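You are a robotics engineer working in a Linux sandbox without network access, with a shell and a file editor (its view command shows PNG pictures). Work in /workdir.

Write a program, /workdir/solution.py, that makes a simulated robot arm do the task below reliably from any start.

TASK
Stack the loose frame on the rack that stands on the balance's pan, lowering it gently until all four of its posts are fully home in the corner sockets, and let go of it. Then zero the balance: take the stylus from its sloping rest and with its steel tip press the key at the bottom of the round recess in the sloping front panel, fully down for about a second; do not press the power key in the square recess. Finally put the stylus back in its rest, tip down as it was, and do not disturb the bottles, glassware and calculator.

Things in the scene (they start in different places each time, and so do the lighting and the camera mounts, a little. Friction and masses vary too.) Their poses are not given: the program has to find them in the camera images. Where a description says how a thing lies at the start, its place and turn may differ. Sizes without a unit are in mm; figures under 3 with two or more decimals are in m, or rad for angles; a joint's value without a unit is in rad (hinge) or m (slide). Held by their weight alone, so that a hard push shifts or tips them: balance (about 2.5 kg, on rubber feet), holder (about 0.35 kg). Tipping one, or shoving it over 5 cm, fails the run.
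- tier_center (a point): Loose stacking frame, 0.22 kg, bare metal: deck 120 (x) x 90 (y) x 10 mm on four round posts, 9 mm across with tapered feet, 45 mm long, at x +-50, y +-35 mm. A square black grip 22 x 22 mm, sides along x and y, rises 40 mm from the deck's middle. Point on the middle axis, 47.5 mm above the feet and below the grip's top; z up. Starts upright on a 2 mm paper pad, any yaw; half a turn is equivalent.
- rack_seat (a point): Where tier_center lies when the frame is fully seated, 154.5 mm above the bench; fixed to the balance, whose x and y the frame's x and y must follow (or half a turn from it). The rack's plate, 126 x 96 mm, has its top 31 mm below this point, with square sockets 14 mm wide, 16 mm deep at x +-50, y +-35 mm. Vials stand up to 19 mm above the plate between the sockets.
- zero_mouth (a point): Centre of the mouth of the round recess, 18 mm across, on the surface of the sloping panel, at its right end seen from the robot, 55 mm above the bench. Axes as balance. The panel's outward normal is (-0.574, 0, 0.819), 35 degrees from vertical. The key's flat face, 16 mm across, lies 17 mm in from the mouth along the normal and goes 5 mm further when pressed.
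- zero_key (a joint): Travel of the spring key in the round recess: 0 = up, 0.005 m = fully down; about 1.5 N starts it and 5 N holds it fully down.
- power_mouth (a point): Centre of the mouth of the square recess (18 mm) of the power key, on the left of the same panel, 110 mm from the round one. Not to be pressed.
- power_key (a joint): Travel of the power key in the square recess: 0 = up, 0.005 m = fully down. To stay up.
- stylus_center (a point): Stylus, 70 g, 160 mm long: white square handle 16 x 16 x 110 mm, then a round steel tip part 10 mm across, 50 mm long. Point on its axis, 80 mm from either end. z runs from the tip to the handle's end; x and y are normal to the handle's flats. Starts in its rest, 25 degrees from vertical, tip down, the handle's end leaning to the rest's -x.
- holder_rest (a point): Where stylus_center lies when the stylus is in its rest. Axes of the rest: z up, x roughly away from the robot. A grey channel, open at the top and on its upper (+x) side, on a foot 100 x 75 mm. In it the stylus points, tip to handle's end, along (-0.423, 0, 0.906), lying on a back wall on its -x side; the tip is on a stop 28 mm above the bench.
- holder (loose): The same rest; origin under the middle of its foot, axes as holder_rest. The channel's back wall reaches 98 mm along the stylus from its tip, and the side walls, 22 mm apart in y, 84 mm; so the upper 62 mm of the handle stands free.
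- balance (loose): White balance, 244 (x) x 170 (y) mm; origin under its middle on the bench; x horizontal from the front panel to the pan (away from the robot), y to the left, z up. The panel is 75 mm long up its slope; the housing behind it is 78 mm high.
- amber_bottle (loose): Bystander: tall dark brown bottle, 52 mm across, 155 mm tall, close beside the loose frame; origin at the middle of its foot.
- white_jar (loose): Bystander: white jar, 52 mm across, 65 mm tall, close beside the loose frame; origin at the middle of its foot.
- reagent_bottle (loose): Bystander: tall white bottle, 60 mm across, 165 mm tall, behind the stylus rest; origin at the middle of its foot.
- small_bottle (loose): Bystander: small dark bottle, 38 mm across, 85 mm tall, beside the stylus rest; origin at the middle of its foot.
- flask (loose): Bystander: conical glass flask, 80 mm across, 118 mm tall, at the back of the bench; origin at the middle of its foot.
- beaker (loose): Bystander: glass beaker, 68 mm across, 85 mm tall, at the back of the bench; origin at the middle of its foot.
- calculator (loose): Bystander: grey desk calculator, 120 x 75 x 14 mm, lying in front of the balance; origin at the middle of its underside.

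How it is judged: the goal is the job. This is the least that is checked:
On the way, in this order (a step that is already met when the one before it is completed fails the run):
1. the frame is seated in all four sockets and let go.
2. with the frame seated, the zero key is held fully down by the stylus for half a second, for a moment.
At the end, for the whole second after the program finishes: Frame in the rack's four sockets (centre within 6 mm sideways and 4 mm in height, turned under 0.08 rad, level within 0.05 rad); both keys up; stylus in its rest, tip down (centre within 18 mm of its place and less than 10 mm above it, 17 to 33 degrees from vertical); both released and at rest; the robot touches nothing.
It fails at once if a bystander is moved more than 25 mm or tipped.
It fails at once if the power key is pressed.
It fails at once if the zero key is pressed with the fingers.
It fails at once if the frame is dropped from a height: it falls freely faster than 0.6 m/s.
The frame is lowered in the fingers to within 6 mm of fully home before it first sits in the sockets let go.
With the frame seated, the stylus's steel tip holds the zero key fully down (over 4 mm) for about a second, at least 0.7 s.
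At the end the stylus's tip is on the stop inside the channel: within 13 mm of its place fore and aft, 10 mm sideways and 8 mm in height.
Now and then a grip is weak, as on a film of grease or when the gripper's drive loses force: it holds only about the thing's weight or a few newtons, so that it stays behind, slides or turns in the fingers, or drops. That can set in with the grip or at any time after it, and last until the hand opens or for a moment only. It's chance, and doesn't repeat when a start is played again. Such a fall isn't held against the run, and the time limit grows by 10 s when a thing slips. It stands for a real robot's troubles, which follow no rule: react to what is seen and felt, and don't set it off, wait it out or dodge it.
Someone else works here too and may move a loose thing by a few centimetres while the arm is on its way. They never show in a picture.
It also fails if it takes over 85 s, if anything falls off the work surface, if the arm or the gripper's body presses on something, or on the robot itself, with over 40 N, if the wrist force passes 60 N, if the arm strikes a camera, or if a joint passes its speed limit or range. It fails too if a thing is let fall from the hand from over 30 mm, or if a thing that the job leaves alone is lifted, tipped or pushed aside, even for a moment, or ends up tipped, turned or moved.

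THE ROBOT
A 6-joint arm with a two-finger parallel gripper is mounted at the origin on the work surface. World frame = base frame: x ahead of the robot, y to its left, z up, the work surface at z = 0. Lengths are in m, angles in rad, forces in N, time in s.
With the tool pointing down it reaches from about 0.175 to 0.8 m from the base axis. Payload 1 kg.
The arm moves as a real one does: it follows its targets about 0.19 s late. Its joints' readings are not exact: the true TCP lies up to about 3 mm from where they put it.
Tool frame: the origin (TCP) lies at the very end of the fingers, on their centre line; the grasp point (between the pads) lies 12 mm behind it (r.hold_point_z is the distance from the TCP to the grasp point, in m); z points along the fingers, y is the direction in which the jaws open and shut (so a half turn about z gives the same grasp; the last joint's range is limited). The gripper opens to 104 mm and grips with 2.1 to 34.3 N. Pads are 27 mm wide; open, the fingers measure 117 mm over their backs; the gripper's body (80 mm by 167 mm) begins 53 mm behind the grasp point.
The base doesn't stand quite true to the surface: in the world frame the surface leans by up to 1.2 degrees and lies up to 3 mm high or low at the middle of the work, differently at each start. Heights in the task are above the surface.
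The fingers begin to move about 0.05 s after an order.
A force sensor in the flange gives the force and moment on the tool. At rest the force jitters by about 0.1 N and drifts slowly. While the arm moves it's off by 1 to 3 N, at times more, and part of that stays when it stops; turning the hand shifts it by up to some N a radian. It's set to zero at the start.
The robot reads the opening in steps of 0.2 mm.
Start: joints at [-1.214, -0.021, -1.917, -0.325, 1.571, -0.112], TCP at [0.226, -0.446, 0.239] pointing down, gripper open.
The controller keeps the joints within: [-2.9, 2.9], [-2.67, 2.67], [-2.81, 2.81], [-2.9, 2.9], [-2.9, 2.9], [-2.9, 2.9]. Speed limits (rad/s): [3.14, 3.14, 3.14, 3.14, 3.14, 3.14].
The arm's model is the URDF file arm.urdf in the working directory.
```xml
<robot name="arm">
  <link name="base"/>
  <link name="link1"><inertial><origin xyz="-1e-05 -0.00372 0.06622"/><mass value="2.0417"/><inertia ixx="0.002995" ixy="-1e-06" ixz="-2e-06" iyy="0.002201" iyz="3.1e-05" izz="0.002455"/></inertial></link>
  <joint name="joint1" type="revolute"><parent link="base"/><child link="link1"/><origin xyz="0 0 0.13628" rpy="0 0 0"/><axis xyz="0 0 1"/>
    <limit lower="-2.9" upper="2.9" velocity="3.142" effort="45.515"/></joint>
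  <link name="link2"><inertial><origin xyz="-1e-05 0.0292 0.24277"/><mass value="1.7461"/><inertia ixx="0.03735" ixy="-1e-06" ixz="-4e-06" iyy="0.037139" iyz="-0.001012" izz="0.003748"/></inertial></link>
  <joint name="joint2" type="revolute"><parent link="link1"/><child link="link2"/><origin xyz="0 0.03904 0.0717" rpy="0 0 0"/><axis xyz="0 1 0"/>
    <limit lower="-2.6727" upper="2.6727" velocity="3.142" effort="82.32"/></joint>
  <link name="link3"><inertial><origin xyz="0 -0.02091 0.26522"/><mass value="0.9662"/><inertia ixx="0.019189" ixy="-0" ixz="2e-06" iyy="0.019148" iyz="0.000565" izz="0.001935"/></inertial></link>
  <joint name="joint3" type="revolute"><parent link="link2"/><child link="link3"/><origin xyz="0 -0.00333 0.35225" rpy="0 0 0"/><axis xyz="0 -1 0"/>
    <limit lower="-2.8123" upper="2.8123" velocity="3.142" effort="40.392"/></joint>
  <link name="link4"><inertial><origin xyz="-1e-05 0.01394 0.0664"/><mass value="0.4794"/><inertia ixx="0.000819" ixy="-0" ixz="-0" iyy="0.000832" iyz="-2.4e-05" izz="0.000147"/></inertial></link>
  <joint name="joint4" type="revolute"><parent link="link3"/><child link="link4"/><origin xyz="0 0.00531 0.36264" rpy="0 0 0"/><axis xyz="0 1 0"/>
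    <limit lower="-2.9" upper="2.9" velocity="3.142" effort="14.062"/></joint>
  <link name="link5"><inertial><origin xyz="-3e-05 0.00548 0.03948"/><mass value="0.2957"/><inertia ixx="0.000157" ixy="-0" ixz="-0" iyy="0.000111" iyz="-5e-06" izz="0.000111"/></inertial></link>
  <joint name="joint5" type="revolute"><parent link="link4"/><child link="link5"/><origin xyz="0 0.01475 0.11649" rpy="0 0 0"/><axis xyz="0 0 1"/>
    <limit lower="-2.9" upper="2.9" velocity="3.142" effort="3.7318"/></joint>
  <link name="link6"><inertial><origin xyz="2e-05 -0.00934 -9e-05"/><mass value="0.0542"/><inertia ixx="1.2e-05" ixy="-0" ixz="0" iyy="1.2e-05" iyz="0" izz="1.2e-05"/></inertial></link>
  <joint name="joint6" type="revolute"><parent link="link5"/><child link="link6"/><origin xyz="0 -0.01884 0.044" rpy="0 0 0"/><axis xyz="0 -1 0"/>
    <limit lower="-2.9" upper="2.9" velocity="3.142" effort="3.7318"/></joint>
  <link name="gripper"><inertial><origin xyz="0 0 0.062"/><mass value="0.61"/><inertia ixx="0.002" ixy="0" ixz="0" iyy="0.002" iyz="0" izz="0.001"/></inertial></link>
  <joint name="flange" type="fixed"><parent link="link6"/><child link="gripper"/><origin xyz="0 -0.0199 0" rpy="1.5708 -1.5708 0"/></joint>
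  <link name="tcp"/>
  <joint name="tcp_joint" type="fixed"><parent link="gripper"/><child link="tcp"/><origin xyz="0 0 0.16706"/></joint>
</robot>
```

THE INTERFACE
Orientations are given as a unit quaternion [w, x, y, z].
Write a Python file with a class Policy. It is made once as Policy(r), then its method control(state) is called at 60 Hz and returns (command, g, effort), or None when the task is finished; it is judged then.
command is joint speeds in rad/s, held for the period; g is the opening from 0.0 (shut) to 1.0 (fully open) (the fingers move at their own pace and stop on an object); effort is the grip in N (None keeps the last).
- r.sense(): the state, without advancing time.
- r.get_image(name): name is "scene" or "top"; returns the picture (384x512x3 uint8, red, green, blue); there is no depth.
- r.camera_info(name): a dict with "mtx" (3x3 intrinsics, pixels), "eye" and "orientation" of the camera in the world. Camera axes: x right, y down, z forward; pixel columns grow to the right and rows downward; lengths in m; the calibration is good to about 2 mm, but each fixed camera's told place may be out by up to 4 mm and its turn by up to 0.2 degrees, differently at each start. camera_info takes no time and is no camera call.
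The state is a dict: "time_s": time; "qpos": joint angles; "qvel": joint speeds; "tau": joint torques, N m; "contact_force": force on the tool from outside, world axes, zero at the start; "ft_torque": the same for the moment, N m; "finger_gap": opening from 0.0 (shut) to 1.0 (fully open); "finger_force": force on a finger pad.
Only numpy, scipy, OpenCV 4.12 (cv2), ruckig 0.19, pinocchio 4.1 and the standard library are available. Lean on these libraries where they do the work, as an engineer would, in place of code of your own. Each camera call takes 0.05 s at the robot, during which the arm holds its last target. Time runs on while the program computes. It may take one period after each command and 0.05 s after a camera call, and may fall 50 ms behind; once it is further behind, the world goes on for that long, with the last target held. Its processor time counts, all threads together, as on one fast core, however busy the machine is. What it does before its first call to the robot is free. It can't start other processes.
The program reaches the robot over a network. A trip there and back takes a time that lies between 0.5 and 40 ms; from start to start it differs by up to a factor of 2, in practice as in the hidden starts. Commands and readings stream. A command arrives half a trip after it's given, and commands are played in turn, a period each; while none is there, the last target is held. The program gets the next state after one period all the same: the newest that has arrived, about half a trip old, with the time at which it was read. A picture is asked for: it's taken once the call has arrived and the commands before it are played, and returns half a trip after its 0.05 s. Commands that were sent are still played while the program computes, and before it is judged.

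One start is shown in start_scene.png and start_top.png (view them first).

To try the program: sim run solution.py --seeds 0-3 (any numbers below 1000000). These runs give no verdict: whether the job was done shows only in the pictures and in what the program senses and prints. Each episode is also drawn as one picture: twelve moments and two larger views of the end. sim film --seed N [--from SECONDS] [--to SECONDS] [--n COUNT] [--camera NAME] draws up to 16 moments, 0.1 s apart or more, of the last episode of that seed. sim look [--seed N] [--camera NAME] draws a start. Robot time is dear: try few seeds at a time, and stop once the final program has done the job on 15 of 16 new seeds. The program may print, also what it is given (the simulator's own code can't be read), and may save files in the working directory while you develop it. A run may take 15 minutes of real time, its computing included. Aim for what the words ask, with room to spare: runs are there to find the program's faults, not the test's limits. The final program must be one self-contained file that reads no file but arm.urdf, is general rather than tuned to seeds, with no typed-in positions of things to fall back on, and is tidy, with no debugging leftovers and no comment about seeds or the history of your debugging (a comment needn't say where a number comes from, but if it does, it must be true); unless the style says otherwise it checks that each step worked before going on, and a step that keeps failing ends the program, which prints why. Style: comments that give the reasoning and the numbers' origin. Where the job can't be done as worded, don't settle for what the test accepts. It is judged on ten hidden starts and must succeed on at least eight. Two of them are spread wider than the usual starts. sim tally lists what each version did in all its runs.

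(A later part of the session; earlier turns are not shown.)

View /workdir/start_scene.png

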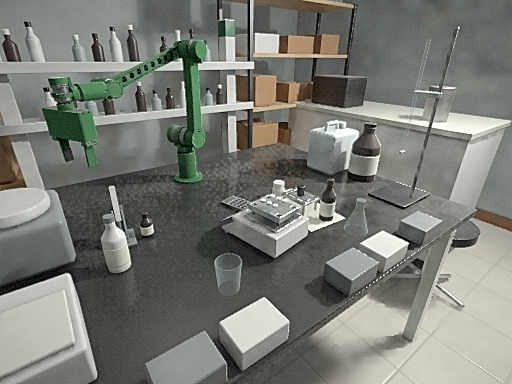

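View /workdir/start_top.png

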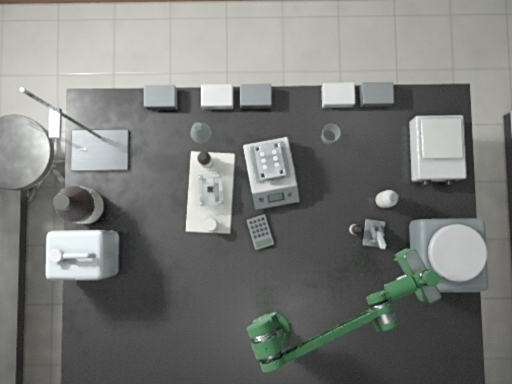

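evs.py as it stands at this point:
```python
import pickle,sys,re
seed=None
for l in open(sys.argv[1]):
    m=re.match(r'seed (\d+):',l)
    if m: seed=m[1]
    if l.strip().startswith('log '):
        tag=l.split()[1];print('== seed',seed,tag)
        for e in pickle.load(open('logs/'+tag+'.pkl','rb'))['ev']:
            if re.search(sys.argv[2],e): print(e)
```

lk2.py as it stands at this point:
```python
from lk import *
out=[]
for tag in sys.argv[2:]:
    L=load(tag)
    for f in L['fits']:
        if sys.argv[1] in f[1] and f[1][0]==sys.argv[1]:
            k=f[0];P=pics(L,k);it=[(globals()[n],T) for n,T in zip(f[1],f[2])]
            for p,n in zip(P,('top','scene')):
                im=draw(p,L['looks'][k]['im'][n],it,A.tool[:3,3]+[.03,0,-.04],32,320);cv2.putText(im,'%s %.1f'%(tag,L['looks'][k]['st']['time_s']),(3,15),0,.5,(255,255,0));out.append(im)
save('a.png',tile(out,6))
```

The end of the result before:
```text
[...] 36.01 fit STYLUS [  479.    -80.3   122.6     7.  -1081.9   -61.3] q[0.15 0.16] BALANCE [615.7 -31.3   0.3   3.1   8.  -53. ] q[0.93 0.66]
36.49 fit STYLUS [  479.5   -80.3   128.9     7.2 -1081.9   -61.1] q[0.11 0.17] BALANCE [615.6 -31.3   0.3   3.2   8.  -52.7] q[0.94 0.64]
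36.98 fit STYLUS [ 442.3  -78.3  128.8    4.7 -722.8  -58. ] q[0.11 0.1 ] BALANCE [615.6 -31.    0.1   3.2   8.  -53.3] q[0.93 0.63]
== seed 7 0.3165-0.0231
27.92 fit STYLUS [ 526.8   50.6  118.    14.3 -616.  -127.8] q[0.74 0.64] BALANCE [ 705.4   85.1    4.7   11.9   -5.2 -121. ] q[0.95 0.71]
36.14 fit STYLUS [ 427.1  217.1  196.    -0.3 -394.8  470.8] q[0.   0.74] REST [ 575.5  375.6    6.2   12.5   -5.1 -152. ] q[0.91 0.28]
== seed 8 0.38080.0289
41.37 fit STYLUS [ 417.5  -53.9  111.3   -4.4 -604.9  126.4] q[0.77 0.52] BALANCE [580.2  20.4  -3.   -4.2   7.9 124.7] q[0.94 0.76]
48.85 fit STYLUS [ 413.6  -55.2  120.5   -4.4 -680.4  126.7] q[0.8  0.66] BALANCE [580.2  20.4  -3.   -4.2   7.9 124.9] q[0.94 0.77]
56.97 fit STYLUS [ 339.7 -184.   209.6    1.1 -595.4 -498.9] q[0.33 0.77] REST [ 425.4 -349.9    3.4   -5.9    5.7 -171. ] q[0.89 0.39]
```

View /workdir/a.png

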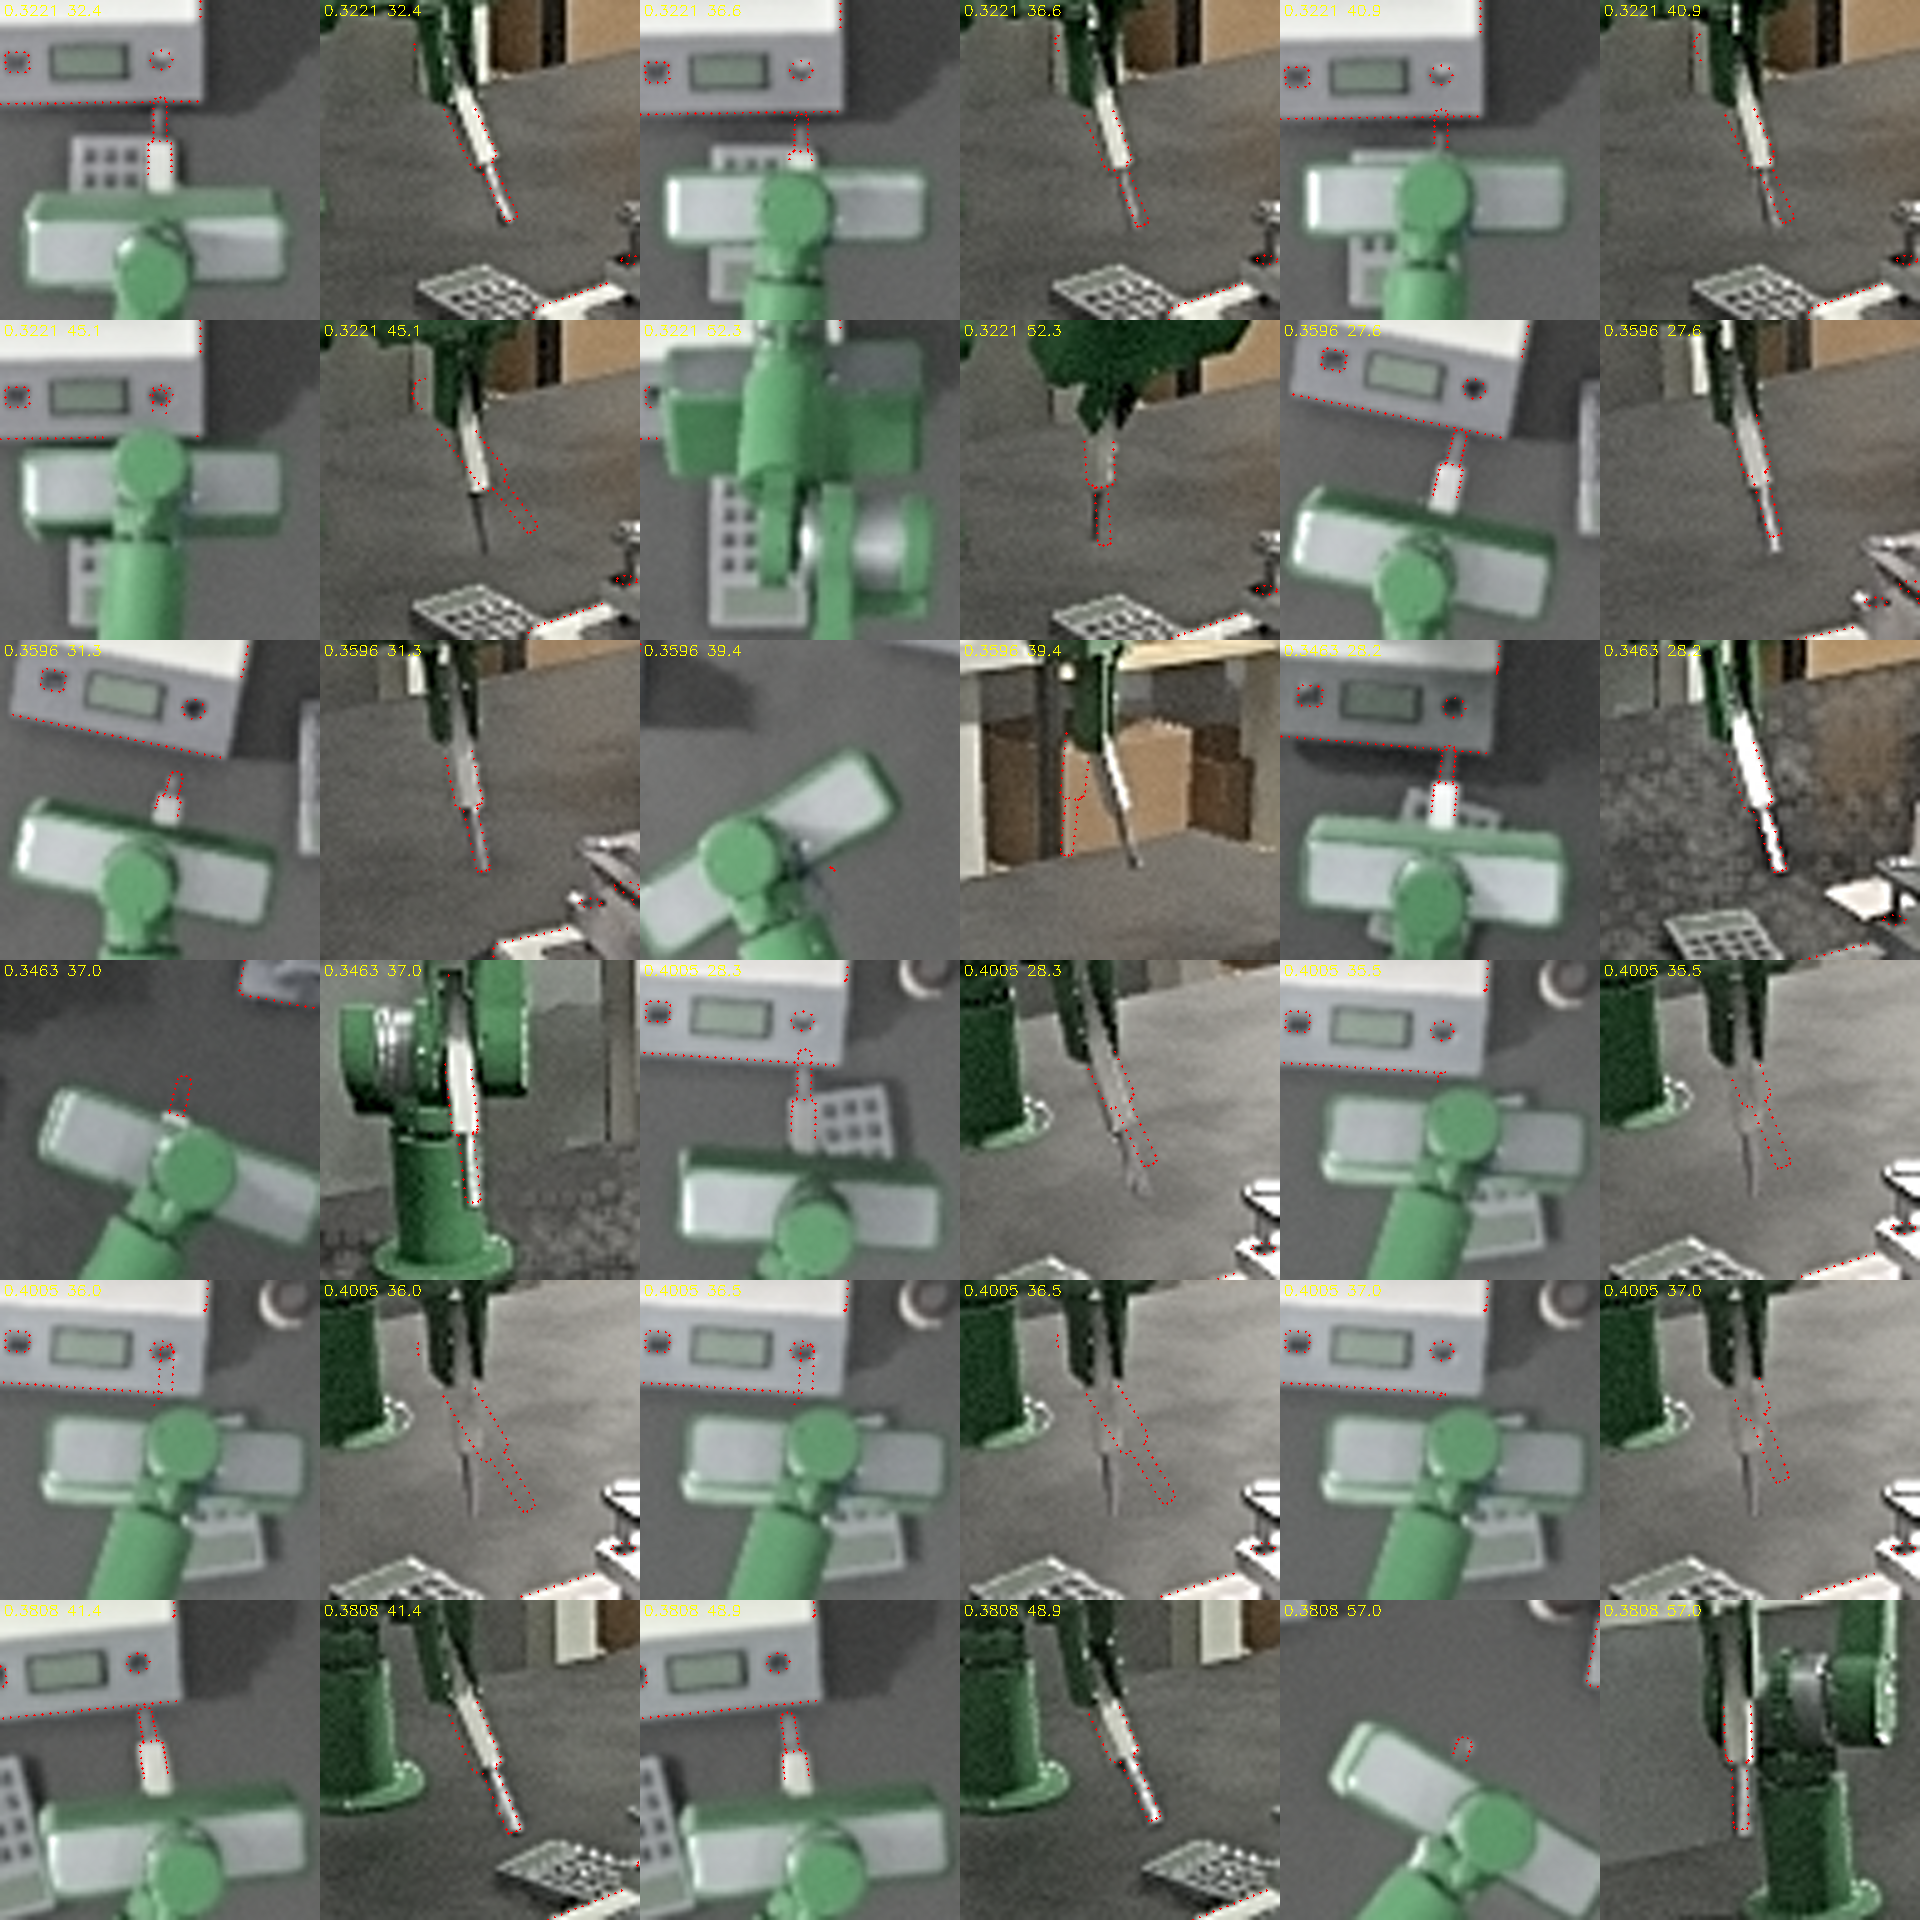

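```bash
cd /workdir; python3 lk.py 0.3808 t 30.2 32 5; echo; python3 lk.py 0.3808 t 44.6 47.2 6; echo;  python3 lk.py 0.3808 t 52.3 54.2 4; echo; python3 lk.py 0.3596 t 28.8 30.4 4; echo; python3 lk.py 0.3397 t 13.9 15.6 4; python3 evs.py out.txt 'fit FRAME|fit BAL.*FRAME|fit REST|sight' | grep -v sight
```

```bash
cd /workdir; python3 lk2.py FRAME 0.3463 0.3808 0.3221 0.3397 0.4005; python3 evs.py out.txt 'sight' | awk '/==/{print;next}{gsub(/[][]/," ");printf "%s(%.1f,%.1f) ",(NR%1?"":""),$3,$4}' 
```

View /workdir/a.png

```text
30.27 [ 398.85 -345.    123.05] [ 0.02 -0.07 -0.52] [ 0.15 -0.65  0.28] [ 0.01 -0.   -0.08] 60.0 0.0
30.36 [ 398.86 -345.03  122.83] [ 0.01 -0.05 -0.3 ] [ 0.28 -0.44  0.21] [ 0.02 -0.01 -0.07] 60.0 0.0
30.44 [ 398.86 -345.03  122.71] [ 0.01 -0.04 -0.17] [0.51 0.06 0.44] [ 0.03 -0.   -0.08] 57.9 0.0
30.52 [ 398.84 -345.01  122.63] [ 0.03 -0.06 -0.09] [ 0.49 -0.5   0.04] [ 0.01 -0.   -0.07] 40.0 0.0
30.61 [ 398.84 -345.    122.59] [ 0.02 -0.08 -0.06] [ 0.6  -0.31  0.36] [ 0.02 -0.01 -0.07] 17.1 0.0
30.69 [ 398.83 -345.03  122.6 ] [ 0.03 -0.05 -0.06] [0.47 0.02 0.77] [ 0.03  0.02 -0.07] 15.8 34.0
30.77 [ 398.84 -345.02  122.59] [-0.03 -0.04  0.14] [ 0.62 -0.57  0.41] [ 0.04  0.02 -0.07] 15.8 34.0
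30.86 [ 398.84 -345.01  122.59] [-1.05  0.13  3.13] [ 0.49 -0.35  0.59] [ 0.05  0.01 -0.06] 16.0 8.1
30.94 [ 398.66 -344.87  122.6 ] [-2.47  0.28  7.84] [ 0.91 -0.39  0.41] [-0.05 -0.11 -0.11] 16.0 6.1
31.02 [ 397.5  -344.34  124.05] [-2.91  0.04 11.11] [ 0.75 -0.72 -1.44] [-0.01 -0.04 -0.08] 16.0 6.1
31.11 [ 396.18 -344.02  127.64] [-3.12 -0.   12.08] [ 0.38 -0.45 -0.3 ] [-0.02 -0.04 -0.08] 16.0 6.1
31.19 [ 394.59 -343.62  131.86] [-2.15 -0.3   9.66] [ 0.81 -0.12 -1.18] [-0.02 -0.04 -0.07] 16.0 6.1
31.27 [ 393.23 -343.3   135.74] [-0.79 -0.61  6.01] [ 0.3  -0.78 -0.84] [ 0.   -0.03 -0.08] 16.0 6.1
31.36 [ 392.61 -343.3   138.48] [-0.17 -0.61  6.95] [ 0.96 -0.73 -0.92] [ 0.02 -0.04 -0.08] 16.0 6.1
31.44 [ 392.2  -343.26  140.61] [ 0.24 -0.66 15.23] [ 0.52 -0.99 -1.61] [ 0.   -0.03 -0.08] 16.0 6.1
31.52 [ 391.95 -343.2   144.98] [ 0.49 -0.72 28.02] [ 0.97 -0.03 -1.78] [ 0.   -0.03 -0.09] 16.0 6.1
31.61 [ 391.99 -343.3   154.15] [ 0.44 -0.61 39.47] [ 1.61  0.01 -1.25] [ 0.   -0.03 -0.08] 16.0 6.1
31.69 [ 392.21 -343.58  168.38] [ 0.22 -0.33 46.08] [ 0.2   0.61 -1.33] [-0.   -0.03 -0.08] 16.0 6.1
31.77 [ 392.6  -344.02  186.33] [-0.16  0.11 44.79] [ 0.24 -0.57 -0.53] [ 0.01 -0.01 -0.08] 7.4 0.0
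31.86 [ 393.14 -344.61  205.95] [-0.71  0.7  25.17] [ 1.08 -0.24  0.44] [-0.01 -0.02 -0.08] 4.2 0.0
31.94 [ 393.4  -344.9   220.22] [-0.97  0.99 10.9 ] [ 0.22  0.03 -0.07] [ 0.01 -0.02 -0.07] 22.1 0.0

44.61 [398.42 -57.27 128.  ] [ 1.44  0.08 -1.95] [0.49 0.06 0.18] [ 0.01  0.1  -0.08] 15.8 29.1
44.71 [399.09 -57.18 127.01] [ 1.45  0.07 -1.94] [0.02 0.23 0.15] [ 0.03  0.11 -0.08] 15.8 29.1
44.81 [399.77 -57.11 126.03] [ 1.42  0.07 -1.91] [-0.34  0.11  0.03] [ 0.01  0.1  -0.07] 15.8 29.1
44.91 [400.42 -57.03 125.05] [ 1.41  0.07 -1.89] [-0.16  0.16  0.22] [ 0.01  0.11 -0.07] 15.8 29.1
45.01 [401.29 -57.18 124.44] [ 1.06  0.28 -2.01] [-1.55 -0.18  1.81] [ 0.11  0.25 -0.03] 15.8 29.1
45.11 [401.95 -57.02 123.65] [ 0.79  0.16 -1.81] [-1.89 -0.04  2.14] [ 0.07  0.3  -0.03] 15.8 29.1
45.21 [402.51 -56.93 122.98] [ 0.6   0.12 -1.67] [-2.22  0.34  2.6 ] [ 0.09  0.33 -0.02] 15.8 29.1
45.31 [402.93 -56.84 122.31] [ 0.51  0.07 -1.48] [-1.97 -0.03  2.47] [ 0.08  0.27 -0.02] 15.8 29.1
45.41 [403.18 -56.79 121.6 ] [ 0.62  0.07 -1.31] [-2.1  -0.01  2.45] [ 0.09  0.28 -0.03] 15.8 29.1
45.51 [403.45 -56.76 120.93] [ 0.71  0.07 -1.17] [-1.87 -0.13  2.61] [ 0.08  0.28 -0.04] 15.8 29.1
45.61 [403.75 -56.72 120.34] [ 0.78  0.08 -1.11] [-1.81  0.26  2.69] [ 0.07  0.28 -0.03] 15.8 29.1
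45.71 [404.08 -56.68 119.76] [ 0.82  0.09 -1.07] [-1.76  0.18  2.1 ] [ 0.08  0.27 -0.04] 15.8 29.1
45.81 [404.43 -56.64 119.2 ] [ 0.82  0.09 -1.03] [-2.16  0.52  2.95] [ 0.07  0.29 -0.03] 15.8 29.1
45.91 [404.78 -56.61 118.66] [ 0.8   0.09 -0.97] [-1.44  0.34  2.81] [ 0.07  0.29 -0.03] 15.8 29.1
46.01 [405.12 -56.56 118.14] [ 0.8   0.08 -0.94] [-1.56  0.2   2.84] [ 0.08  0.29 -0.04] 15.8 29.1
46.11 [405.46 -56.52 117.64] [ 0.81  0.09 -0.96] [-1.41  0.09  2.31] [ 0.09  0.29 -0.04] 15.8 29.1
46.21 [405.8  -56.48 117.14] [ 0.86  0.09 -1.02] [-1.38  0.32  2.6 ] [ 0.07  0.29 -0.04] 15.8 29.1
46.31 [406.15 -56.43 116.61] [ 0.88  0.09 -1.04] [-1.54 -0.14  2.28] [ 0.07  0.28 -0.05] 15.8 29.1
46.41 [406.53 -56.4  116.06] [ 0.89  0.11 -1.07] [-1.58  0.35  2.4 ] [ 0.08  0.31 -0.03] 15.8 34.0
46.51 [406.91 -56.35 115.53] [ 0.86  0.1  -1.04] [-1.94  0.29  2.89] [ 0.1   0.37 -0.03] 15.8 34.0
46.61 [407.28 -56.32 115.01] [ 0.77  0.1  -0.94] [-2.19  0.62  3.47] [ 0.1   0.43 -0.03] 15.8 34.0
46.71 [407.62 -56.29 114.54] [ 0.67  0.11 -0.81] [-2.38  0.85  3.49] [ 0.13  0.48 -0.02] 15.8 34.0
46.81 [407.91 -56.26 114.14] [ 0.49  0.12 -0.57] [-2.62  0.66  4.01] [ 0.13  0.5  -0.02] 15.8 34.0
46.91 [408.12 -56.32 114.01] [-1.76 -0.07  2.53] [-5.45  0.63  7.  ] [0.24 0.98 0.05] 15.8 34.0
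47.01 [407.71 -56.28 114.52] [-5.76 -0.63  8.48] [-2.55  0.38  3.34] [ 0.14  0.48 -0.01] 15.8 34.0
47.11 [405.59 -56.6  118.09] [-8.15 -0.85 11.5 ] [-0.65  0.48  0.91] [ 0.04  0.28 -0.06] 15.8 34.0

52.33 [408.41 -56.08 121.19] [ 1.45  0.08 -1.95] [-0.03 -0.07 -0.35] [ 0.02  0.06 -0.07] 15.8 34.0
52.40 [408.87 -56.17 120.63] [ 1.39  0.22 -1.99] [-1.14 -0.    1.23] [ 0.01  0.27 -0.04] 15.8 34.0
52.47 [409.32 -56.1  120.01] [ 1.3   0.19 -1.89] [-1.18  0.21  1.44] [ 0.05  0.31 -0.05] 15.8 34.0
52.53 [409.75 -56.04 119.42] [ 1.17  0.17 -1.74] [-1.62  0.01  2.34] [ 0.07  0.37 -0.06] 15.8 34.0
52.60 [410.14 -55.98 118.86] [ 1.05  0.14 -1.58] [-1.82 -0.04  2.07] [ 0.09  0.43 -0.04] 15.8 34.0
52.67 [410.5  -55.94 118.36] [ 0.93  0.13 -1.42] [-1.94  0.36  2.72] [ 0.1   0.47 -0.05] 15.8 34.0
52.73 [410.81 -55.9  117.91] [ 0.83  0.11 -1.27] [-2.69  0.43  3.02] [ 0.09  0.53 -0.02] 15.8 34.0
52.80 [411.09 -55.85 117.5 ] [ 0.72  0.08 -1.11] [-2.54  0.63  3.55] [ 0.12  0.57 -0.03] 15.8 34.0
52.87 [411.34 -55.83 117.16] [ 0.61  0.08 -0.99] [-2.7   0.7   3.29] [ 0.12  0.6  -0.02] 15.8 34.0
52.93 [411.54 -55.8  116.84] [ 0.57  0.07 -0.91] [-2.63 -0.02  3.33] [ 0.14  0.62 -0.04] 15.8 34.0
53.00 [411.78 -55.86 116.73] [-0. -0.  0.] [-5.33  0.63  7.1 ] [0.23 1.14 0.02] 15.8 34.0
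53.07 [411.93 -55.9  116.72] [-0.15  0.04  0.01] [-7.32  0.53  8.82] [0.29 1.48 0.04] 15.8 34.0
53.13 [411.93 -55.9  116.72] [-0.15  0.04  0.01] [-7.4   0.56  8.32] [0.29 1.5  0.05] 15.8 34.0
53.20 [411.93 -55.89 116.72] [-0.15  0.03  0.  ] [-7.37  0.73  8.3 ] [0.3  1.49 0.04] 15.8 34.0
53.27 [411.93 -55.89 116.72] [-0.15  0.04  0.01] [-7.17  0.73  8.4 ] [0.29 1.49 0.04] 15.8 34.0
53.33 [411.93 -55.9  116.72] [-0.14  0.04  0.01] [-7.46  0.84  8.51] [0.29 1.49 0.02] 15.8 34.0
53.40 [411.92 -55.9  116.72] [-0.14  0.04  0.01] [-7.32  0.47  8.43] [0.3  1.49 0.04] 15.8 34.0
53.47 [411.93 -55.9  116.72] [-0.15  0.04  0.01] [-7.05  0.62  8.19] [0.29 1.47 0.06] 15.8 34.0
53.53 [411.93 -55.9  116.72] [-0.15  0.04  0.  ] [-7.62  0.38  8.55] [0.29 1.48 0.05] 15.8 34.0
53.60 [411.93 -55.89 116.72] [-0.15  0.04  0.01] [-7.22  0.56  8.66] [0.3  1.49 0.05] 15.8 34.0
53.67 [411.93 -55.9  116.72] [-0.15  0.04  0.  ] [-7.34  0.65  8.22] [0.3  1.48 0.05] 15.8 34.0
53.73 [411.93 -55.9  116.72] [-0.15  0.04  0.01] [-7.36  0.87  8.68] [0.3  1.49 0.04] 15.8 34.0
53.80 [411.93 -55.9  116.72] [-0.14  0.04  0.01] [-7.37  0.53  8.42] [0.3  1.49 0.04] 15.8 34.0
53.87 [411.93 -55.9  116.71] [-0.18  0.04  0.07] [-7.48  0.54  8.66] [0.31 1.48 0.03] 15.8 34.0
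53.93 [411.92 -55.89 116.71] [-1.08 -0.07  1.39] [-7.45  0.51  8.75] [0.31 1.48 0.04] 15.8 34.0
54.00 [411.83 -55.84 116.79] [-3.53 -0.43  5.03] [-5.49  0.34  5.6 ] [0.2  1.12 0.01] 15.8 34.0
54.07 [411.29 -55.76 117.54] [-5.99 -0.87  8.67] [-2.51  0.18  2.4 ] [ 0.07  0.67 -0.04] 15.8 34.0
54.13 [410.23 -55.96 120.01] [-7.93 -1.03 10.59] [-1.11 -0.39  0.47] [-0.02  0.38 -0.06] 15.8 34.0
54.20 [408.4  -55.84 123.34] [-9.11 -1.5  11.65] [ 2.08 -0.24 -1.21] [ 0.02  0.02 -0.06] 15.8 34.0

28.81 [395.9   54.62 139.94] [ 6.66 -1.29 -6.86] [ 0.14  0.3  -0.71] [-0.04 -0.01  0.04] 15.8 33.9
28.88 [398.15  54.22 136.74] [ 4.41 -0.89 -3.66] [-15.93   0.97  17.23] [ 0.04  2.42 -0.03] 15.8 33.9
28.94 [401.63  53.78 138.17] [ 0.92 -0.45 -5.09] [-15.63   1.    18.64] [-0.06  2.61 -0.15] 15.8 34.0
29.01 [403.52  53.55 138.86] [-0.96 -0.23 -5.78] [-16.44   1.3   20.22] [-0.15  2.68 -0.19] 15.8 34.0
29.07 [404.71  53.44 139.28] [-2.16 -0.11 -6.2 ] [-16.64   0.7   21.48] [-0.23  2.68 -0.2 ] 15.8 34.0
29.14 [405.34  53.37 139.52] [-2.79 -0.05 -6.44] [-16.56   1.11  21.82] [-0.25  2.68 -0.22] 15.8 34.0
29.21 [405.67  53.33 139.63] [-3.11 -0.01 -6.55] [-16.79   1.08  21.82] [-0.25  2.67 -0.22] 15.8 34.0
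29.27 [405.84  53.31 139.69] [-2.96 -0.05 -7.09] [-0.37 -0.24  0.25] [-0.25  2.68 -0.22] 15.8 34.0
29.34 [405.98  53.31 139.73] [-2.72 -0.13 -7.7 ] [-1.6  -0.23  1.4 ] [-0.26  2.91 -0.23] 15.8 34.0
29.41 [406.46  53.25 139.89] [-2.91 -0.13 -8.3 ] [-0.91 -0.74  2.07] [-0.27  2.78 -0.19] 15.8 34.0
29.48 [407.16  53.15 140.12] [-3.35 -0.07 -8.9 ] [-2.12 -0.32  3.65] [-0.31  2.91 -0.25] 15.8 34.0
29.54 [407.88  53.1  140.35] [-3.87 -0.07 -9.43] [-2.35 -0.06  4.64] [-0.32  2.96 -0.23] 15.8 34.0
29.61 [408.58  53.05 140.57] [-4.44 -0.07 -9.82] [-2.5  0.1  5.7] [-0.31  2.91 -0.26] 15.8 34.0
29.68 [409.19  52.98 140.76] [ -4.91  -0.05 -10.15] [-1.98  0.19  5.74] [-0.32  2.85 -0.25] 15.8 34.0
29.74 [409.66  52.84 140.9 ] [ -5.34   0.07 -10.3 ] [-2.88 -0.6   6.75] [-0.36  2.9  -0.24] 15.8 34.0
29.81 [410.04  52.8  141.03] [-6.6   0.29 -9.11] [-3.33 -0.35  7.03] [-0.36  2.99 -0.26] 15.8 34.0
29.88 [410.09  52.79 141.05] [-9.16  0.79 -5.4 ] [-3.19 -0.57  6.97] [-0.37  3.03 -0.26] 15.8 34.0
29.94 [409.19  52.76 140.86] [-11.22   1.41  -0.82] [ 6.05 -1.28 -3.76] [-0.36  1.52 -0.15] 15.8 34.0
30.01 [406.58  53.46 139.72] [-11.53   1.29   4.66] [ 15.47  -2.11 -17.34] [-0.05  0.06  0.01] 15.8 33.9
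30.07 [400.94  53.04 137.45] [-7.91  2.11  9.94] [ 16.68  -1.03 -23.45] [-0.04  0.01  0.04] 15.8 33.9
30.14 [398.23  53.03 140.02] [-5.62  2.21  7.99] [ 16.21  -1.28 -22.59] [-0.05 -0.03  0.02] 15.8 33.9
30.21 [396.27  52.95 143.14] [-3.77  2.31  5.04] [ 17.26  -1.22 -22.92] [-0.06 -0.05  0.02] 15.8 33.9
30.27 [394.76  54.11 145.26] [-3.62  1.41  4.92] [ 16.75  -0.15 -22.64] [ 0.04 -0.04  0.04] 15.8 33.9
30.34 [393.46  55.03 146.66] [-6.02  1.24  9.01] [ 16.7   -0.21 -23.54] [-0.01 -0.03  0.06] 15.8 33.9

13.90 [579.92  -9.63 195.56] [ 0.2   0.23 -1.32] [ 0.92 -0.05  0.26] [-0.01  0.   -0.01] 21.9 34.0
13.97 [579.99  -9.65 194.94] [ 0.13  0.25 -0.7 ] [ 0.54 -0.13  0.56] [-0.02 -0.01 -0.  ] 21.9 34.0
14.03 [580.03  -9.65 194.65] [ 0.09  0.25 -0.41] [ 0.65 -0.44 -0.3 ] [-0.01 -0.   -0.01] 21.9 34.0
14.10 [580.04  -9.66 194.48] [ 0.08  0.26 -0.54] [ 0.16 -0.05  0.15] [-0.02 -0.01 -0.  ] 21.9 34.0
14.17 [580.06  -9.66 194.38] [ 0.06  0.27 -1.03] [ 0.03 -0.02  0.13] [-0.   -0.01 -0.01] 21.9 34.0
14.23 [580.06  -9.67 194.16] [ 0.06  0.29 -1.41] [-0.21  0.08  0.24] [-0.02 -0.02  0.  ] 21.9 34.0
14.30 [580.05  -9.58 193.75] [ 0.07  0.2  -1.6 ] [0.26 0.35 0.14] [-0.01 -0.01 -0.  ] 21.9 34.0
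14.37 [580.02  -9.5  193.21] [ 0.1   0.14 -1.64] [ 0.04  0.23 -0.15] [-0.02 -0.02 -0.  ] 21.9 34.0
14.43 [580.    -9.44 192.64] [ 0.13  0.08 -1.67] [-0.2  -0.1  -0.23] [-0.01 -0.   -0.03] 21.9 34.0
14.50 [579.99  -9.38 192.06] [ 0.14  0.03 -1.67] [-0.21 -0.3   0.04] [-0.01 -0.01 -0.01] 21.9 34.0
14.57 [579.98  -9.35 191.48] [ 0.14  0.   -1.69] [-0.07  0.26  0.17] [-0.01 -0.   -0.02] 21.9 34.0
14.63 [579.99  -9.32 190.9 ] [ 0.14 -0.02 -1.68] [-0.15  0.14  0.45] [-0.02 -0.   -0.  ] 21.9 34.0
14.70 [579.98  -9.29 190.29] [ 0.15 -0.04 -1.61] [0.03 0.16 0.36] [-0.01 -0.01 -0.01] 21.9 34.0
14.77 [579.98  -9.27 189.71] [ 0.15 -0.06 -1.6 ] [-0.09  0.14  0.12] [-0.02 -0.    0.  ] 21.9 34.0
14.83 [580.09  -9.25 189.29] [ 0.04 -0.06 -1.76] [-0.54  0.1   0.75] [ 0.01 -0.01 -0.  ] 21.9 34.0
14.90 [580.36  -9.26 189.18] [-0.23 -0.05 -2.14] [-0.41  0.16  1.52] [ 0.01 -0.01 -0.  ] 21.9 34.0
14.97 [580.6   -9.27 189.08] [-0.47 -0.03 -2.42] [-0.94 -0.03  2.18] [ 0.03 -0.02  0.01] 21.9 34.0
15.03 [580.8   -9.28 188.96] [-0.69 -0.02 -2.52] [-0.89 -0.16  3.07] [ 0.06 -0.03  0.  ] 21.9 34.0
15.10 [580.98  -9.27 188.84] [-0.88 -0.02 -2.56] [-1.59  0.49  3.96] [ 0.07 -0.02  0.  ] 21.9 34.0
15.17 [581.1   -9.27 188.75] [-1.02 -0.02 -2.29] [-1.52  0.31  4.55] [ 0.08 -0.04 -0.  ] 21.9 34.0
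15.23 [581.23  -9.25 188.67] [-1.15 -0.04  0.22] [-0.85  0.05  5.09] [ 0.1  -0.18 -0.01] 21.9 34.0
15.30 [581.21  -9.24 188.65] [-1.13 -0.05  6.9 ] [-0.68  0.29  5.2 ] [ 0.1 -0.2 -0. ] 21.9 34.0
15.37 [580.74  -9.18 188.71] [-0.66 -0.11 17.87] [0.32 0.44 5.77] [ 0.07 -0.48 -0.02] 21.9 34.0
15.43 [578.69  -9.07 189.62] [ 1.39 -0.22 30.76] [0.29 0.14 1.02] [ 0.02 -0.13 -0.  ] 21.9 34.0
15.50 [576.6   -9.58 193.17] [ 3.49  0.29 40.83] [-0.97  0.67 -1.73] [-0.  0. -0.] 21.9 34.0
15.57 [576.89  -9.67 202.86] [ 3.19  0.38 41.74] [-0.58  0.77 -0.37] [-0.   -0.02 -0.03] 21.9 34.0
== seed 1 0.36800.0178
2.77 fit FRAME [ 580.5 -268.9   -0.2   18.1   -9.2 2236.8] q[0.56]
10.59 fit FRAME [  353.3   -12.7   190.1     2.2     7.1 -2937.4] q[0.81 0.78] BALANCE [586.6  35.5  -4.   -0.1  21.1 199.3] q[0.93 0.81]
19.76 fit BALANCE [587.   34.9  -3.9  -0.   20.2 200. ] q[0.9 0.8] FRAME [589.2  35.2 102.8  -5.4   7.8 177.2] q[0.67 0.7 ]
46.42 fit REST [408.3 206.9   0.   -3.5  19.5  22.4] q[0.84 0.44] STYLUS [ 428.4  207.    26.8   -8.8 -425.3   24.9] q[0.8  0.55]
== seed 2 0.33970.0074
2.73 fit FRAME [  587.1  -294.1    -2.6     1.5    14.3 -1532.8] q[0.63]
10.88 fit FRAME [ 339.7   32.   190.3   -0.7   -5.9 -162.3] q[0.91 0.64] BALANCE [ 578.3   -6.5   -1.4   12.7    1.7 -179.4] q[0.97 0.86]
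17.74 fit FRAME [ 336.8   35.9  189.7   12.4    2.8 -179.2] q[0.91 0.72] BALANCE [ 594.5  -15.7   -2.    11.9    1.9 -178.1] q[0.96 0.88]
26.74 fit BALANCE [ 594.4  -15.1   -1.9   12.     2.1 -179.5] q[0.96 0.83] FRAME [ 593.8  -16.4  104.5   17.9   -5.8 -182.4] q[0.69 0.67]
54.56 fit REST [ 366.4  426.1    5.    12.2    2.5 -259.2] q[0.91 0.16] STYLUS [ 385.6  422.2   30.6    5.6 -444.2 -272.8] q[0.72 0.64]
== seed 3 0.32210.0058
2.71 fit FRAME [ 561.3 -285.9    0.4   -6.4    9.7 2577.7] q[0.63]
10.58 fit FRAME [  325.     71.5   188.      2.1     6.7 -3099.3] q[0.91 0.81] BALANCE [566.7  82.7  -2.8  -1.7 -11.9  39.5] q[0.96 0.86]
15.18 fit FRAME [  320.8    73.5   190.1     1.     17.4 -3101. ] q[0.86 0.71] BALANCE [554.8 103.7  -3.1  -1.8 -11.5  37.8] q[0.95 0.89]
23.74 fit BALANCE [554.1 102.9  -2.9  -1.4 -11.2  38. ] q[0.92 0.82] FRAME [556.2 102.8 105.   -4.4 -36.8  42.1] q[0.72 0.72]
== seed 4 0.35960.0096
2.66 fit FRAME [ 546.9 -387.5    3.8    7.9    2.  1417.2] q[0.56]
10.57 fit FRAME [ 373.2  119.9  191.1   -3.3    5.6 2935.6] q[0.85 0.77] BALANCE [ 607.9   70.    -0.6   -5.8    9.6 -188.7] q[0.95 0.88]
19.43 fit BALANCE [ 606.3   69.8   -0.9   -5.1    9.7 -187.6] q[0.91 0.84] FRAME [ 613.3   69.8  108.7    1.8    4.7 -204.6] q[0.61 0.64]
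50.41 fit REST [436.8 402.3   3.6  -2.9   9.5 -21.7] q[0.83 0.47] STYLUS [ 460.2  405.6   28.8  -13.  -428.1  -21.6] q[0.22 0.27]
== seed 5 0.3463-0.0041
3.51 fit FRAME [ 466.3  264.6    3.7   12.1    6.4 -357.3] q[0.64]
11.13 fit FRAME [373.   85.4 190.6   0.6  21.  -84.8] q[0.82 0.78] BALANCE [615.5  67.2  -2.8  11.7   4.5 -94.7] q[0.96 0.86]
20.08 fit BALANCE [615.6  67.3  -2.3  12.2   4.5 -94.8] q[0.93 0.86] FRAME [ 618.6   65.6  104.8   13.3  -28.1 -109. ] q[0.59 0.55]
46.88 fit REST [ 486.2 -247.1   -5.9   11.9    5.3 -199. ] q[0.84 0.44] STYLUS [ 507.4 -253.2   21.7   17.5 -435.6 -248.4] q[0.69 0.88]
== seed 6 0.4005-0.0048
3.47 fit FRAME [ 459.2  423.7    5.5    7.1   -4.  1592.4] q[0.65]
11.18 fit FRAME [372.4 -12.2 190.7   0.   -9.4 -79.4] q[0.86 0.83] BALANCE [615.6 -31.1   0.1   3.1   8.6 -54.8] q[0.93 0.77]
20.38 fit BALANCE [614.7 -30.6  -0.1   3.2   8.  -53.1] q[0.93 0.64] FRAME [619.2 -33.1 111.   -6.1 -33.2 -64.3] q[0.64 0.54]
== seed 7 0.3165-0.0231
2.64 fit FRAME [ 421.5 -252.5   -0.3   -6.2  -11.7 1524.7] q[0.63]
10.52 fit FRAME [ 464.5  111.2  188.9   -0.7   12.8 3023.6] q[0.78 0.78] BALANCE [ 706.5   85.3    4.4   12.    -5.5 -122. ] q[0.96 0.82]
19.70 fit BALANCE [ 705.7   85.3    4.3   11.8   -5.2 -120.6] q[0.96 0.68] FRAME [ 706.5   84.4  111.1   23.1  -21.8 -130.2] q[0.66 0.72]
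45.92 fit REST [ 575.9  375.1    7.6   12.5   -5.1 -154.6] q[0.91 0.24] STYLUS [ 597.6  373.3   35.9   13.4 -478.4 -159.1] q[0.63 0.65]
== seed 8 0.38080.0289
3.52 fit FRAME [ 395.1  355.4   -0.9    8.2   -2.7 2485.5] q[0.58]
11.53 fit FRAME [  335.    -18.9   193.8     3.3   -20.7 -3025.7] q[0.85 0.73] BALANCE [571.6   8.   -2.   -4.6   8.5 125.9] q[0.95 0.85]
18.10 fit FRAME [  329.7   -22.1   189.8     4.6    -2.  -3013.3] q[0.89 0.73] BALANCE [580.   20.8  -2.1  -4.6   8.  125.1] q[0.95 0.84]
26.85 fit BALANCE [580.2  21.3  -3.   -4.2   7.9 124.3] q[0.94 0.78] FRAME [581.5  21.6 104.7  -7.3  -0.2 128.8] q[0.58 0.76]
66.89 fit REST [ 425.5 -350.2    3.7   -6.     5.7 -181.2] q[0.86 0.41] STYLUS [ 447.8 -353.5   27.4  -14.3 -442.2 -158.5] q[0.69 0.71]
```

```text
== seed 1 0.36800.0178
(-2.8,1.0) (-0.8,0.5) (0.2,0.3) (-1.0,-0.6) (0.6,-0.4) (1.1,-0.2) (-0.6,0.1) (0.1,-0.1) (0.1,-0.2) (0.1,-0.1) (-0.3,0.2) (0.8,-0.2) (-0.2,0.2) (-0.1,0.0) == seed 2 0.33970.0074
(0.1,-1.8) (-0.2,0.1) (0.0,-0.3) (-0.7,-0.2) (-0.6,-0.6) (0.4,-0.6) (-0.1,-0.5) (0.2,-0.5) (0.7,-0.2) (0.2,-0.2) (-0.2,-0.3) (0.2,-0.5) (0.3,-0.4) (-1.1,0.3) (0.0,0.2) (0.4,0.1) == seed 3 0.32210.0058
(1.5,0.3) (-0.5,-0.2) (0.0,-0.6) (-0.7,0.0) (-0.3,-0.5) (0.4,-0.3) (-0.2,-0.1) (-0.7,-0.1) (-0.5,0.4) (1.1,-0.3) (0.0,-0.5) (0.2,0.0) (0.0,0.0) (0.6,0.6) (0.2,-0.2) (0.2,0.4) (-0.2,-0.2) (0.1,0.3) (0.0,0.0) (-0.1,0.1) == seed 4 0.35960.0096
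(0.1,2.0) (-1.5,-1.7) (0.0,-0.6) (0.2,-0.1) (0.3,-0.7) (-0.2,-0.6) (0.7,-0.5) (0.3,-0.4) (-0.2,-0.4) (-0.7,-1.0) (-0.2,-0.2) (0.0,1.2) (0.1,-0.4) (0.1,-0.4) (0.1,-0.2) (0.2,-0.1) == seed 5 0.3463-0.0041
(-0.3,1.0) (-1.4,-1.1) (0.3,-1.1) (0.8,0.2) (0.3,-0.4) (-0.4,-0.4) (-0.2,0.0) (-0.7,0.3) (-0.1,-0.1) (0.5,-0.4) (-0.1,0.3) (-0.6,0.0) (0.0,-0.3) (-0.6,0.4) == seed 6 0.4005-0.0048
(1.4,0.0) (-0.8,-1.0) (0.1,0.1) (0.2,0.6) (-0.5,-0.1) (0.1,-0.4) (0.4,0.0) (-0.4,0.1) (-0.2,0.0) (-0.0,0.5) (0.1,0.0) (-0.3,-0.4) (-0.4,0.0) (-0.1,-0.2) (-0.2,0.0) (-0.1,-0.1) (0.2,0.0) (0.0,-0.1) == seed 7 0.3165-0.0231
(0.8,0.1) (-1.4,-1.1) (0.1,0.1) (0.5,-0.2) (0.1,-0.1) (0.3,0.1) (-0.2,-0.3) (0.5,0.0) (-0.1,-0.0) (0.6,0.3) (-0.0,-0.1) (0.3,0.2) (-0.1,0.0) (0.3,-0.2) == seed 8 0.38080.0289
(0.7,0.5) (0.2,0.3) (0.2,-1.1) (0.8,0.5) (-0.6,-0.2) (-0.9,0.9) (0.1,-0.2) (0.3,0.3) (0.4,0.1) (-0.4,-0.4) (0.2,-0.1) (-0.3,-0.1) (-0.5,0.0) (0.5,-0.4) (-0.3,-0.1) (0.3,-0.3) (0.2,0.1) (-0.8,0.4) (0.2,-0.1) (-0.1,-0.1)
```

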